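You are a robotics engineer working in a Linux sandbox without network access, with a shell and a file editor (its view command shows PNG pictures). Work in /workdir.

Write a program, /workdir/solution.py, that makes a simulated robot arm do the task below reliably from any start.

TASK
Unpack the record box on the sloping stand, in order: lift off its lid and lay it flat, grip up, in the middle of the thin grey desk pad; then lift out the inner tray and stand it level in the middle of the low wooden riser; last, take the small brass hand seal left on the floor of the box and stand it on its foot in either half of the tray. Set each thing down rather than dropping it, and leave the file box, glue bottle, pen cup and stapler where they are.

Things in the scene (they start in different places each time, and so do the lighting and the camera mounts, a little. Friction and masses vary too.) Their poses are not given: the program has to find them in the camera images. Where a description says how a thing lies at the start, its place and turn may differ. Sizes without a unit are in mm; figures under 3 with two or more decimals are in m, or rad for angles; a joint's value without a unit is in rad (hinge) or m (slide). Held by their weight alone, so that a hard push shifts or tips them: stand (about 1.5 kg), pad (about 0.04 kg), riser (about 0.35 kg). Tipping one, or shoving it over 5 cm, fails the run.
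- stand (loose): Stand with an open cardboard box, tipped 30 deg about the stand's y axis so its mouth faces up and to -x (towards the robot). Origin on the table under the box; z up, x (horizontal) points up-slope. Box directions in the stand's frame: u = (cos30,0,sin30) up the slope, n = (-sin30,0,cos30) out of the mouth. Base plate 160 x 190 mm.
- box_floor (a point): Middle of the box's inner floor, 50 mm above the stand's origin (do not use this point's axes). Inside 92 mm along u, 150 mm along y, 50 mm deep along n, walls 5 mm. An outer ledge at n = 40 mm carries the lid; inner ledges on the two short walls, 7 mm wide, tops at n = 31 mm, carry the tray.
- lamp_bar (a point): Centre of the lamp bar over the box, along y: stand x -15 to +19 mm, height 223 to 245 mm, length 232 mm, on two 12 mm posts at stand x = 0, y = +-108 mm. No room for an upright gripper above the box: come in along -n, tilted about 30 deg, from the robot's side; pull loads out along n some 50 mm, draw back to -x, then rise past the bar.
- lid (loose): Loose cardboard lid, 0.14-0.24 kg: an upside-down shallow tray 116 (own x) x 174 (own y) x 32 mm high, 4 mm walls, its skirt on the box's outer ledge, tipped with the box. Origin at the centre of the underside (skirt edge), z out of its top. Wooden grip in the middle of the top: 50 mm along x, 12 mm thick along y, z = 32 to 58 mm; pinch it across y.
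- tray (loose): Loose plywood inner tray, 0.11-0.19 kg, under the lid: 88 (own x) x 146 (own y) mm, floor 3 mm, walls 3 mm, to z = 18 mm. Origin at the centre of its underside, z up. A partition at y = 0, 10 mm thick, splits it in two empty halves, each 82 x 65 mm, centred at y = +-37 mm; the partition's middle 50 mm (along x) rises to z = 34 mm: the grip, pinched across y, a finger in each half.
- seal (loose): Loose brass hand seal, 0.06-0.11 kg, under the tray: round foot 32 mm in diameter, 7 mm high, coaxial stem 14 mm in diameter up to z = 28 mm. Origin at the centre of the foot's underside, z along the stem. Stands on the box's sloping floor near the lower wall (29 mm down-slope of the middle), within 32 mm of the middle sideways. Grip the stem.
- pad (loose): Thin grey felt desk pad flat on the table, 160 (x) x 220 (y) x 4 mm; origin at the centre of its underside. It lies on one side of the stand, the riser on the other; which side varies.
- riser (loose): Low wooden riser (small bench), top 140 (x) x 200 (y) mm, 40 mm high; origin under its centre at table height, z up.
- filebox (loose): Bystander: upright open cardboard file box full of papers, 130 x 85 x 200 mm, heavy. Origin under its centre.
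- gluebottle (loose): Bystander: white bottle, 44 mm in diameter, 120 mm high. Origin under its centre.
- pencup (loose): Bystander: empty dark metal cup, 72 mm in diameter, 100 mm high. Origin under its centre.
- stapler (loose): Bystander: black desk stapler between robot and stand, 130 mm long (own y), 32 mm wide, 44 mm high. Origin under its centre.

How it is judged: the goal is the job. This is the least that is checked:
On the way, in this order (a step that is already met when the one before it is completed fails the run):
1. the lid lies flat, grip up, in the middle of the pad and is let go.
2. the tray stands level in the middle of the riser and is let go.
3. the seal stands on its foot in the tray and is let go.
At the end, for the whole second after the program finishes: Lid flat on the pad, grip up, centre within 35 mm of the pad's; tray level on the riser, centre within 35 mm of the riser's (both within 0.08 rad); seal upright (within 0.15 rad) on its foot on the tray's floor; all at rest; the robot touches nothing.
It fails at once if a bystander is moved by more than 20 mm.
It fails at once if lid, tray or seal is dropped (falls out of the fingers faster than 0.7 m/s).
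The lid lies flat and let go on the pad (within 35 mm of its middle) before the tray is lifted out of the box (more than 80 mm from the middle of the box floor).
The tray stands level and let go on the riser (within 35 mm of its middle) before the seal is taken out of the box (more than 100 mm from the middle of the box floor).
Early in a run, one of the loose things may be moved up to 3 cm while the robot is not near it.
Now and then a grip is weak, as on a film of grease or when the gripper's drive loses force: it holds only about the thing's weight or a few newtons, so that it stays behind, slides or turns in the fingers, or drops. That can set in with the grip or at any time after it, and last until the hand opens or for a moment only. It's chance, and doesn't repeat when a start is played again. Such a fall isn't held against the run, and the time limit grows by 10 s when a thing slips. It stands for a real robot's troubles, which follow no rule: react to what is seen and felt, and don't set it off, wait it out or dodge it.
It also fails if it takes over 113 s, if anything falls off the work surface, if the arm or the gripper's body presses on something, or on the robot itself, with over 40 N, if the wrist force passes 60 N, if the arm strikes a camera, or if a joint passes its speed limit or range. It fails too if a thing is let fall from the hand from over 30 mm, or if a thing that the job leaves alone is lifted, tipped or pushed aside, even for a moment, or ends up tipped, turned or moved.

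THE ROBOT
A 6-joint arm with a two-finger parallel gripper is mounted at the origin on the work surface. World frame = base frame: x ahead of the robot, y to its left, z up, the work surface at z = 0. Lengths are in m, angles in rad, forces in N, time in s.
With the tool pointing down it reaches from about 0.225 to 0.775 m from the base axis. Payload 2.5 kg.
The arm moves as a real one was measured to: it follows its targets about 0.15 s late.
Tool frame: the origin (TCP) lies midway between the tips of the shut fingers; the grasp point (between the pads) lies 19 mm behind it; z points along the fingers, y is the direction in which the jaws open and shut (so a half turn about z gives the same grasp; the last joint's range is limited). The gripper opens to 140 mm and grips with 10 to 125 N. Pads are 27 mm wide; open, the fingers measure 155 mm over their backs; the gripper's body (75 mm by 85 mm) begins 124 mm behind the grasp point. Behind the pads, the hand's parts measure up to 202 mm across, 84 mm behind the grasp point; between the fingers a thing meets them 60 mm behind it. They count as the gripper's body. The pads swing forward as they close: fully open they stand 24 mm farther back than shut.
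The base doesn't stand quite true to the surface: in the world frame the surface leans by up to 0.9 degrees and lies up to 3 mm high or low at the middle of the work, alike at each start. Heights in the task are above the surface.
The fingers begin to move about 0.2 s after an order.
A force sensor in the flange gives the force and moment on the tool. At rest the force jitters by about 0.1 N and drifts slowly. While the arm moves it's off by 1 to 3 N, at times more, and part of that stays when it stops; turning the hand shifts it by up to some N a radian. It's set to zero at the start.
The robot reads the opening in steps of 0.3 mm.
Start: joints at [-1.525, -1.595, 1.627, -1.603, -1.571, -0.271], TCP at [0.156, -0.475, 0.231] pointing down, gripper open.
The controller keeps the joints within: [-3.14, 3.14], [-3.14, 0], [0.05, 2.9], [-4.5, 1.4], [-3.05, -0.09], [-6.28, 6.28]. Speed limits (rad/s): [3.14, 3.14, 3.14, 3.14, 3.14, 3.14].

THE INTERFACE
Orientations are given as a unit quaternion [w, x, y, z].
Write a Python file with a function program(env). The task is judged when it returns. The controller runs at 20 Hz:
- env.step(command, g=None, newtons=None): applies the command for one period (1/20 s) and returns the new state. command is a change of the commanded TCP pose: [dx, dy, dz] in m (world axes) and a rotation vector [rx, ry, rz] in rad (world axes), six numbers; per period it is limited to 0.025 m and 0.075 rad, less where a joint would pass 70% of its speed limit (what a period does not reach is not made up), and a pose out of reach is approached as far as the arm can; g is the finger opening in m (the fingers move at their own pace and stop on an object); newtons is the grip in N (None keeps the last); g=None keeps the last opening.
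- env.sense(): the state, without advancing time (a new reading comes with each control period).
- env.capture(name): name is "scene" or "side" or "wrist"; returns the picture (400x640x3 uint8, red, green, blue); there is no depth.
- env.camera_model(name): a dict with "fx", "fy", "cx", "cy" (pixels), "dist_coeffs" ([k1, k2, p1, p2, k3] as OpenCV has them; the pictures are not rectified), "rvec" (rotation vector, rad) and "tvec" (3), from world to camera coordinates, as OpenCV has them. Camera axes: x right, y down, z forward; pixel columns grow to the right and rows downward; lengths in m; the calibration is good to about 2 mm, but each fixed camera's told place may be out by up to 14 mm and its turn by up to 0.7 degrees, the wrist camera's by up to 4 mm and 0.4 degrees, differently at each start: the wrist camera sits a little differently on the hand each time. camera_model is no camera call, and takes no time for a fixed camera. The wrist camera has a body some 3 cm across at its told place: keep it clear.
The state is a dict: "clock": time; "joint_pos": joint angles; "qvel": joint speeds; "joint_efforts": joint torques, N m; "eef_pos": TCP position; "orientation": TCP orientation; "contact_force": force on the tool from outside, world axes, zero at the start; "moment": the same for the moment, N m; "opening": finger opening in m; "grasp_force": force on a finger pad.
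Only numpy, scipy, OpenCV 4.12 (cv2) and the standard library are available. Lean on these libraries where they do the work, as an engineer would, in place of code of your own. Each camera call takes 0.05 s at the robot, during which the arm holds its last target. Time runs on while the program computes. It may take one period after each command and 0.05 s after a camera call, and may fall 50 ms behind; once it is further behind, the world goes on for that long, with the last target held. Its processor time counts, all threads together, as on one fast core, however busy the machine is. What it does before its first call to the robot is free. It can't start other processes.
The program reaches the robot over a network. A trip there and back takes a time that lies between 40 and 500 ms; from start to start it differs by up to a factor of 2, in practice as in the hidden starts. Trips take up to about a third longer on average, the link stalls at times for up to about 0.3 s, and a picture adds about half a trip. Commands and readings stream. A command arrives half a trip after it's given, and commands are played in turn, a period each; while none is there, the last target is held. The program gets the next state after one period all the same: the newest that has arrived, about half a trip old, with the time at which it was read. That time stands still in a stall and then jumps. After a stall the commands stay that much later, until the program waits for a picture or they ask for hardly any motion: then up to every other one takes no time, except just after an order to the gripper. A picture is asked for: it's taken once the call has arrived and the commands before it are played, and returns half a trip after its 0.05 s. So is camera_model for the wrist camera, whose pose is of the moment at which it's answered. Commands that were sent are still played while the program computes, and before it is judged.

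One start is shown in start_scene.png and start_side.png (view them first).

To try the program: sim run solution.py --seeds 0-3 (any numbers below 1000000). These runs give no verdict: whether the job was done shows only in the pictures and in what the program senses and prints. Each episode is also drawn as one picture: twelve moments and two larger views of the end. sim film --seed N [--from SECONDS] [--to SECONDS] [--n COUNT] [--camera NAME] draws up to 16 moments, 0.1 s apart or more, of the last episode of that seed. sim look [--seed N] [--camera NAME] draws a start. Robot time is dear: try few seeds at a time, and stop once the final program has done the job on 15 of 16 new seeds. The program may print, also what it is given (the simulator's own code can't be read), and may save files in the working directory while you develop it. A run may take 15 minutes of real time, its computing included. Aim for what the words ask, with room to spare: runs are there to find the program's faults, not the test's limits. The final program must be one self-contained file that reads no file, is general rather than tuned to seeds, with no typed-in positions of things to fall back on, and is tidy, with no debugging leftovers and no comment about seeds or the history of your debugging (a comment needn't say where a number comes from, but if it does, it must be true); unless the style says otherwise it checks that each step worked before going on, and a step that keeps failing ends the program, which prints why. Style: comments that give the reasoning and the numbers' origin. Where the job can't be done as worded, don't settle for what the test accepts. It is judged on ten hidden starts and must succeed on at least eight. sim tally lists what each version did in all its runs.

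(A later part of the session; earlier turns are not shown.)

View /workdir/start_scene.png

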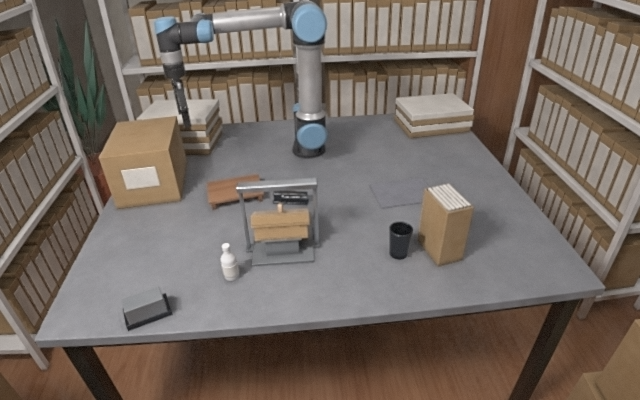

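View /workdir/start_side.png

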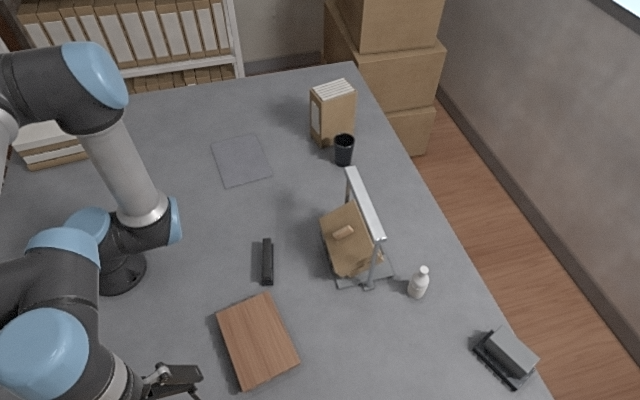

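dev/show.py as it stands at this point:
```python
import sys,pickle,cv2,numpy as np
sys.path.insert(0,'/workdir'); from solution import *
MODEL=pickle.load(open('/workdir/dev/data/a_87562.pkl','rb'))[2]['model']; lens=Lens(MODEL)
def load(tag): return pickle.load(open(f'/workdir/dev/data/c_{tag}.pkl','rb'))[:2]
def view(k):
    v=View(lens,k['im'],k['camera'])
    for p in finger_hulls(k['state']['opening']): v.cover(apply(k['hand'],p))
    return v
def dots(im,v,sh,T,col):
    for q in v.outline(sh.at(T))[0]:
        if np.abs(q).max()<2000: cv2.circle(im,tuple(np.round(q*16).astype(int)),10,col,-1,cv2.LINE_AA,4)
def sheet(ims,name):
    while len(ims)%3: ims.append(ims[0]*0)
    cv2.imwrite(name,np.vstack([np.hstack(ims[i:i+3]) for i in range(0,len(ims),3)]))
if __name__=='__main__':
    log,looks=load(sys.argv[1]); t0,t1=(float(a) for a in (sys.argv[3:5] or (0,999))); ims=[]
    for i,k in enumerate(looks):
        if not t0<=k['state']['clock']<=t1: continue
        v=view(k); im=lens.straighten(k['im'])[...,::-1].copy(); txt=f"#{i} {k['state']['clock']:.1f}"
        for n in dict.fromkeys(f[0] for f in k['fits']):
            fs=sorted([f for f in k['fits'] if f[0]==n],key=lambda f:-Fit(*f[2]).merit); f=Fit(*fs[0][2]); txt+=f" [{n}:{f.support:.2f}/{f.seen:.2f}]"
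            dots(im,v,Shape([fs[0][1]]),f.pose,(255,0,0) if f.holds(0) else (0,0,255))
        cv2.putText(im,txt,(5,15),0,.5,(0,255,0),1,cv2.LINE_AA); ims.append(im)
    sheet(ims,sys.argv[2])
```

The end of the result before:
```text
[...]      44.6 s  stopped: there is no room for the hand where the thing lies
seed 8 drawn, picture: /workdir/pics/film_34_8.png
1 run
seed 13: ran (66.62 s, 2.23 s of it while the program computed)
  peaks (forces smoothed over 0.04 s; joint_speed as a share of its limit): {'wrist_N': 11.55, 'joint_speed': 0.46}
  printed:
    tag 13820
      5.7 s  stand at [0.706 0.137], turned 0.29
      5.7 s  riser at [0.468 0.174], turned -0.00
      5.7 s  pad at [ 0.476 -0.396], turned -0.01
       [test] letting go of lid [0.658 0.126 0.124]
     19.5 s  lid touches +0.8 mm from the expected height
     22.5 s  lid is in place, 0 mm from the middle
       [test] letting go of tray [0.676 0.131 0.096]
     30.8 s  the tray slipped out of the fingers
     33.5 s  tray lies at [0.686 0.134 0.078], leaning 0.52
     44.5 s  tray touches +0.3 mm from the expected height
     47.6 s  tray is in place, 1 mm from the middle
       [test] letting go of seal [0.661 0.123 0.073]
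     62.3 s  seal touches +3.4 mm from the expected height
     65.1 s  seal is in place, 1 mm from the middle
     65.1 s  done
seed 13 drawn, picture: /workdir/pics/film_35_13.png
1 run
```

```bash
cd /workdir; python3 dev/show.py 66611 a.png 20 39.5; python3 dev/show.py 67892 b.png 12 50; python3 dev/show.py 13820 c.png 15 20; python3 -c "
import cv2,numpy as np
cv2.imwrite('m1.png',np.vstack([cv2.imread(f) for f in ('a.png','b.png','c.png')]))"; rm a.png b.png c.png; cp dev/data/c_67892.pkl dev/data/c_drop5.pkl;  cp dev/data/c_66611.pkl dev/data/c_drop6.pkl
```

View /workdir/m1.png

View /workdir/pics/film_33_12.png

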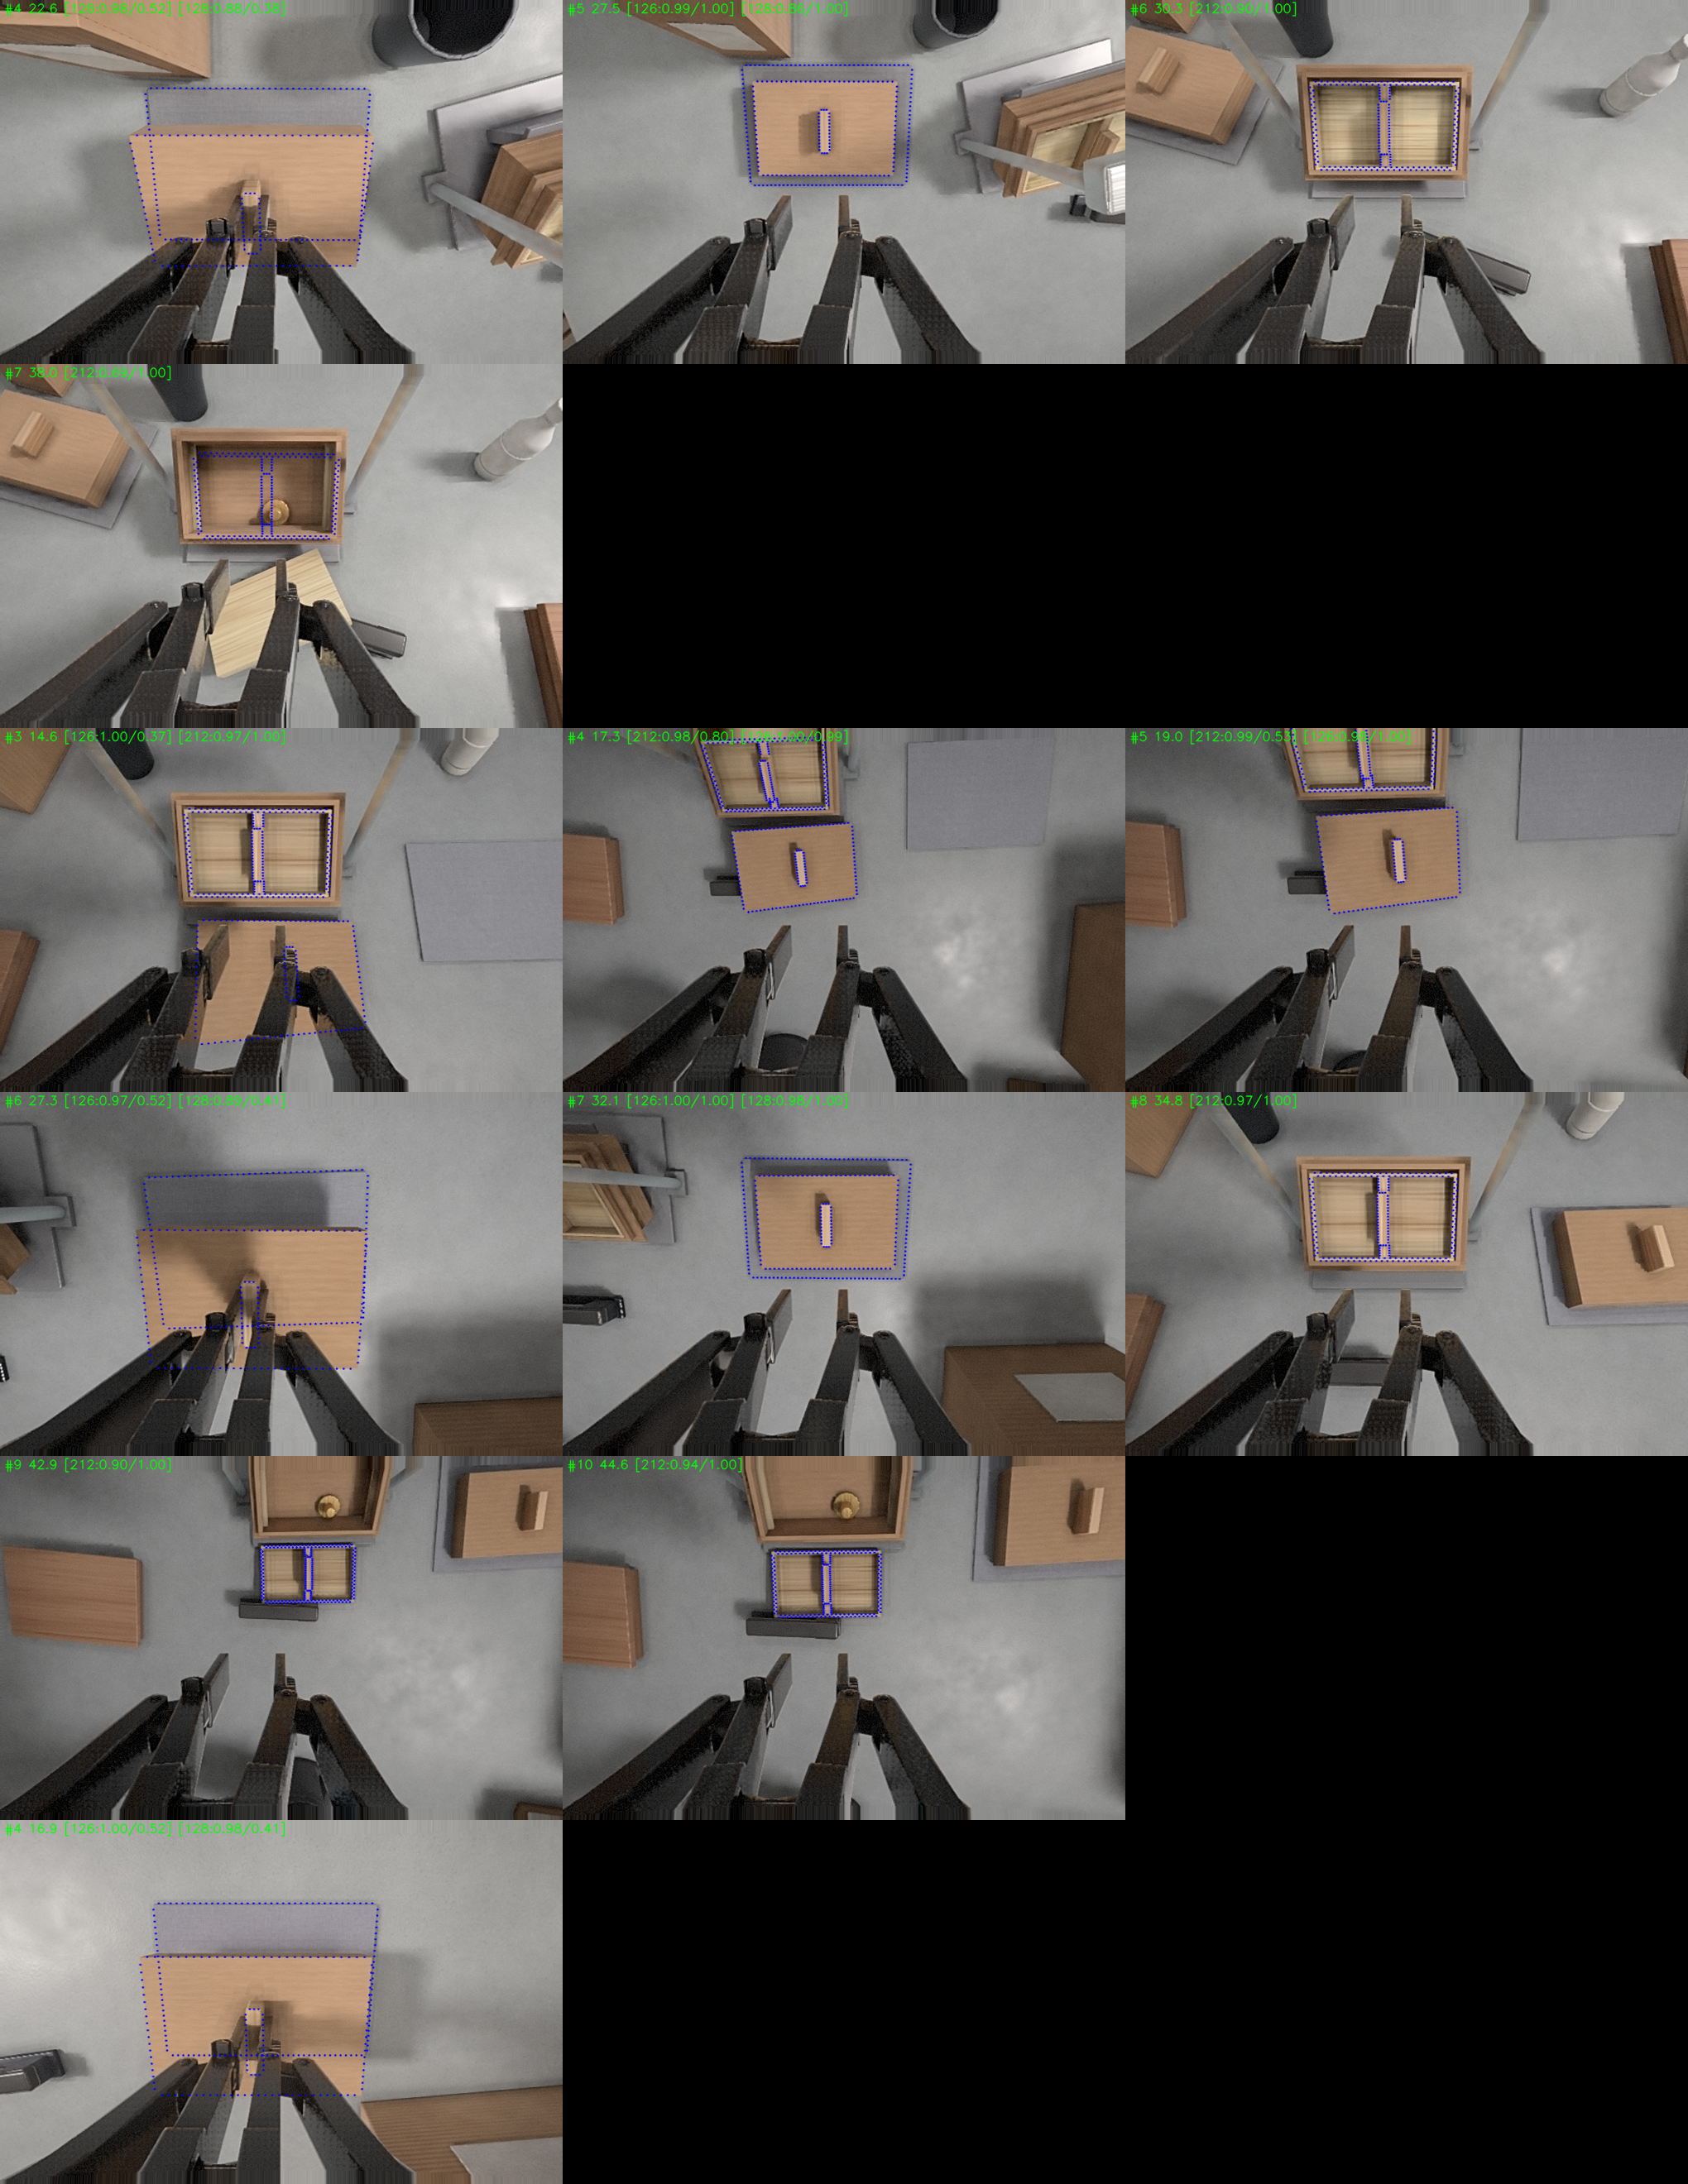

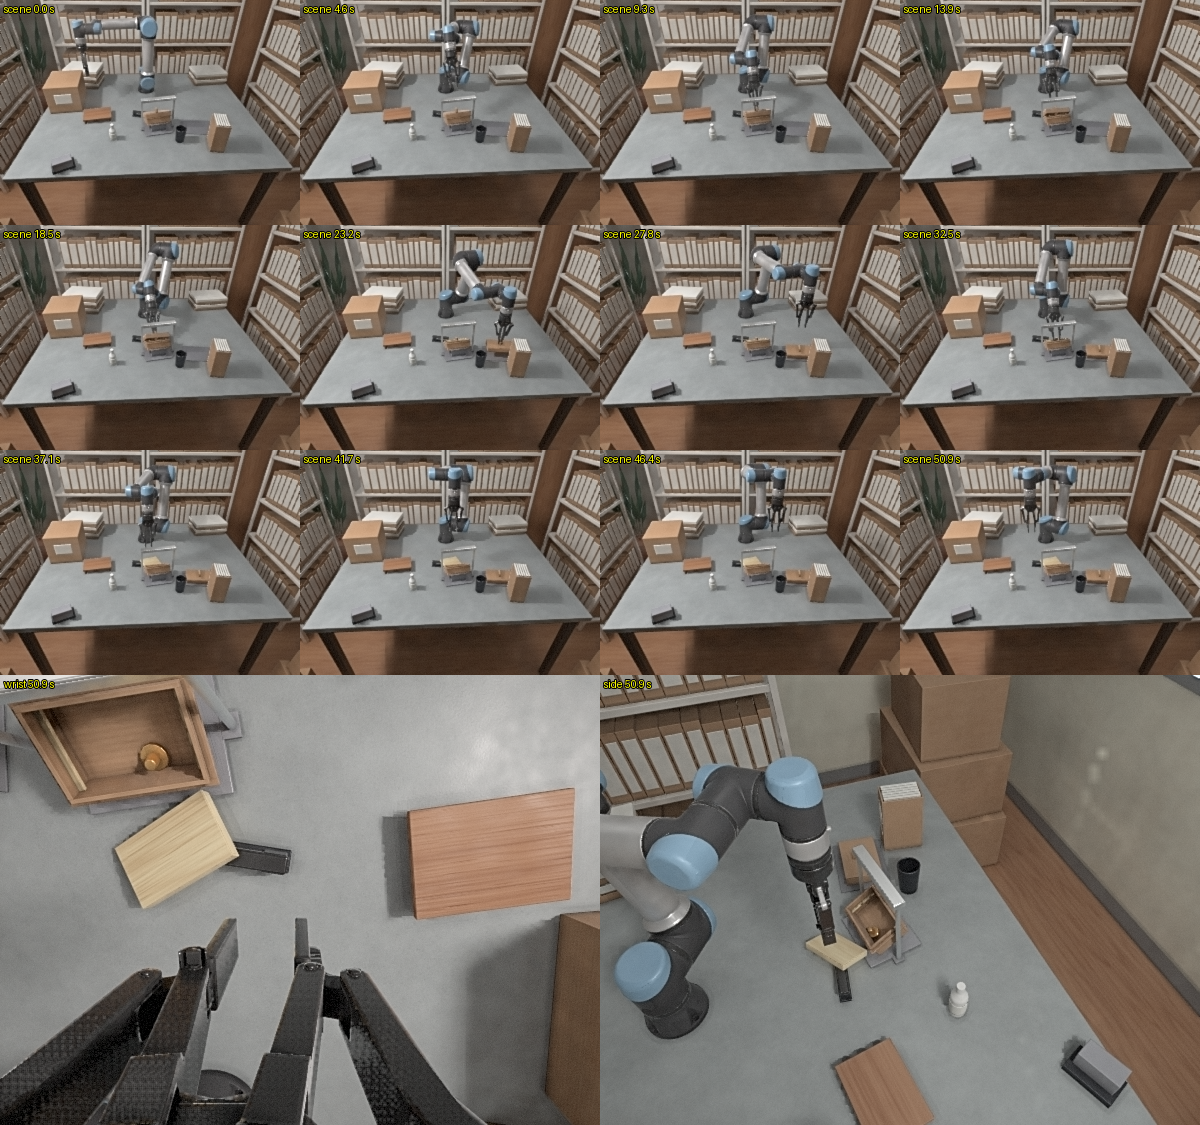

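```bash
cd /workdir/dev; cat > t9.py <<'E'
from show import *
import glob,copy
np.set_printoptions(precision=3,suppress=True,linewidth=200)
for f in sorted(glob.glob('data/c_*.pkl')):
    log,looks=load(f[7:-4])
    if len(log)<50: continue
    qv=np.array([s['qvel'] for _,_,s in log]); i=np.abs(qv).max(1).argmax(); q=np.array([s['joint_pos'] for _,_,s in log])
    r=min(norm(apply(T,(0,0,.344))[:2]) for T,_,_ in log)
    print(f[7:-4],round(log[i][2]['clock'],1),qv[i],log[i][0][:3,3],'rmin',round(r,3),'q',q.min(0).round(1),q.max(0).round(1))
# carton height
r=pickle.load(open('data/a_87562.pkl','rb')); m=r[3]['model'];K=np.array([[m['fx'],0,m['cx']],[0,m['fy'],m['cy']],[0,0,1]]);C=inv(pose(m['tvec'],m['rvec']))
ray=lambda uv: C[:3,:3]@np.r_[cv2.undistortPoints(np.array([[uv]],float),K,m['dist_coeffs']).ravel(),1]
for b,t in (((419,85),(470,70)),((515,218),(596,262))):
    d=ray(b); p=C[:3,3]+d*(0.007-C[2,3])/d[2]; d=ray(t); s=norm(p[:2]-C[:2,3])/norm(d[:2]); print(p,C[:3,3]+d*s)
# tray gain
for g in (1,.6,.4):
    sh=copy.copy(TRAY.shape); sh.gain=(g,g*1.5,g*1.5) if g<1 else (1,1,1); tr=[];fa=[]
    for f in sorted(glob.glob('data/c_*.pkl')):
        log,looks=load(f[7:-4])
        for i,k in enumerate(looks):
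            fs=[Fit(*x[2]) for x in k['fits'] if x[0]==212]
            if not fs: continue
            b=best_of(fs); n=view(k).refine(sh,b.pose,FLAT,(2,))
            (fa if (f[7:-4] in('drop6','66611') and i>=7) else tr).append(n.support)
    print(g,np.sort(tr)[:10],np.median(tr),np.sort(fa))
E
python3 t9.py
```

```text
11001 38.5 [ 0.894  0.147  0.212 -0.941 -0.479  1.542] [ 0.53  -0.061  0.27 ] rmin 0.249 q [-1.7 -2.2  1.  -2.8 -1.7 -3. ] [ 0.5 -1.1  2.7 -0.9 -0.8  0.4]
13820 55.9 [ 0.133  0.162 -0.798  1.432 -0.348  0.047] [0.568 0.106 0.139] rmin 0.283 q [-1.5 -2.   1.  -2.8 -1.6 -1. ] [ 0.1 -1.2  2.1 -0.9 -1.3  0.1]
19094 37.6 [ 1.119 -0.209  0.522 -0.937 -0.59   1.596] [0.533 0.023 0.258] rmin 0.283 q [-1.5 -2.   1.  -2.8 -1.8 -0.7] [ 0.4 -1.3  2.2 -0.9 -1.4  0.4]
21635 58.9 [-1.862 -0.877  0.548  0.532  0.96  -2.118] [0.386 0.054 0.249] rmin 0.244 q [-1.5 -2.3  1.  -2.6 -1.6 -1.2] [ 0.5 -1.1  2.5 -0.9 -1.1  0.3]
42051 57.5 [ 0.166  0.141 -0.757  1.387 -0.36   0.071] [ 0.493 -0.05   0.138] rmin 0.283 q [-1.5 -2.   1.  -2.9 -1.6 -1. ] [ 0.3 -1.2  2.3 -0.9 -1.3  0.4]
42943 52.0 [ 0.045  0.127 -0.781  1.503 -0.112  0.019] [0.579 0.014 0.138] rmin 0.283 q [-1.5 -2.   1.  -2.9 -1.6 -1. ] [ 0.3 -1.1  2.2 -0.9 -1.4  0.4]
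64682 4.8 [ 0.625 -0.937  1.719 -1.532 -0.031  0.962] [0.369 0.134 0.309] rmin 0.267 q [-1.5 -2.2  1.  -2.8 -1.8 -0.6] [ 0.6 -1.1  2.4 -0.9 -1.5  0.8]
65365 61.0 [ 0.136  0.197  1.087 -2.127 -0.248  0.   ] [0.533 0.338 0.102] rmin 0.283 q [-1.5 -2.1  1.  -3.4 -1.8 -1.1] [ 0.5 -1.2  2.5 -0.9 -1.3  2.7]
66611 4.1 [-0.141 -0.826  1.748 -1.641  0.402 -0.327] [0.432 0.029 0.316] rmin 0.208 q [-1.5 -2.3  1.  -2.9 -1.6 -0.7] [ 0.4 -1.   2.7 -0.9 -1.1  0.5]
67892 39.5 [ 0.177  0.147 -0.609  1.203 -0.389  0.063] [ 0.432 -0.013  0.135] rmin 0.25 q [-1.5 -2.2  1.  -2.7 -1.6 -0.9] [ 0.  -1.2  2.5 -0.9 -1.3  0. ]
73919 5.0 [ 0.728 -0.348  1.457 -1.902 -0.262  0.874] [0.467 0.136 0.254] rmin 0.322 q [-1.5 -2.   1.  -2.9 -1.7 -0.8] [ 0.6 -1.1  2.3 -0.9 -1.5  0.4]
81781 4.3 [-0.23  -1.187  1.913 -1.475  0.41  -0.308] [0.366 0.041 0.311] rmin 0.191 q [-1.5 -2.5  1.  -2.8 -1.6 -1. ] [ 0.6 -1.2  2.6 -0.9 -1.3  0.7]
88645 42.5 [-0.073  0.096 -0.741  1.488  0.171 -0.017] [0.537 0.102 0.136] rmin 0.283 q [-1.5 -2.   0.8 -2.9 -1.7 -0.9] [ 0.4 -0.9  2.2 -0.9 -1.4  0.5]
95653 4.4 [ 0.393 -1.165  1.912 -1.571  0.102  0.53 ] [0.349 0.103 0.313] rmin 0.208 q [-1.5 -2.3  1.  -2.9 -1.7 -0.9] [ 0.6 -1.4  2.7 -0.9 -1.4  0.6]
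drop1 59.3 [ 0.065  0.107 -0.758  1.478 -0.139  0.03 ] [ 0.518 -0.032  0.133] rmin 0.283 q [-1.5 -2.   1.  -2.9 -1.6 -1.1] [ 0.6 -1.2  2.3 -0.9 -1.4  0.6]
drop2 4.5 [-0.138 -0.544  1.194 -0.978  0.141 -0.144] [ 0.396 -0.006  0.356] rmin 0.25 q [-1.5 -2.2  1.  -2.6 -1.6 -0.7] [-0.3 -1.6  2.5 -0.9 -1.3 -0.3]
drop3 15.2 [-1.337 -1.111 -0.123  2.15   0.681 -1.626] [0.376 0.029 0.16 ] rmin 0.111 q [-1.7 -3.1  1.  -2.6 -1.6 -2.1] [-0.1 -1.6  2.6 -0.7 -0.7 -0.2]
drop4 4.4 [ 0.393 -1.165  1.912 -1.571  0.102  0.53 ] [0.349 0.103 0.313] rmin 0.208 q [-1.5 -2.3  1.  -2.9 -1.7 -0.9] [ 0.6 -1.4  2.7 -0.9 -1.4  0.6]
drop5 39.5 [ 0.177  0.147 -0.609  1.203 -0.389  0.063] [ 0.432 -0.013  0.135] rmin 0.25 q [-1.5 -2.2  1.  -2.7 -1.6 -0.9] [ 0.  -1.2  2.5 -0.9 -1.3  0. ]
drop6 4.1 [-0.141 -0.826  1.748 -1.641  0.402 -0.327] [0.432 0.029 0.316] rmin 0.208 q [-1.5 -2.3  1.  -2.9 -1.6 -0.7] [ 0.4 -1.   2.7 -0.9 -1.1  0.5]
[ 0.331 -0.505  0.007] [ 0.334 -0.506  0.222]
[ 0.025 -0.534  0.007] [ 0.026 -0.537  0.215]
1 [0.552 0.552 0.88  0.88  0.901 0.901 0.939 0.939 0.939 0.943] 0.9764150943396226 [0.508 0.508 0.63  0.63  0.66  0.66  0.706 0.706 0.737 0.737]
0.6 [0.462 0.462 0.87  0.87  0.901 0.901 0.918 0.927 0.929 0.934] 0.9716981132075472 [0.471 0.471 0.51  0.51  0.531 0.531 0.555 0.555 0.622 0.622]
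0.4 [0.415 0.415 0.855 0.861 0.861 0.864 0.877 0.882 0.887 0.887] 0.9528301886792453 [0.375 0.375 0.436 0.436 0.466 0.466 0.478 0.478 0.536 0.536]
```

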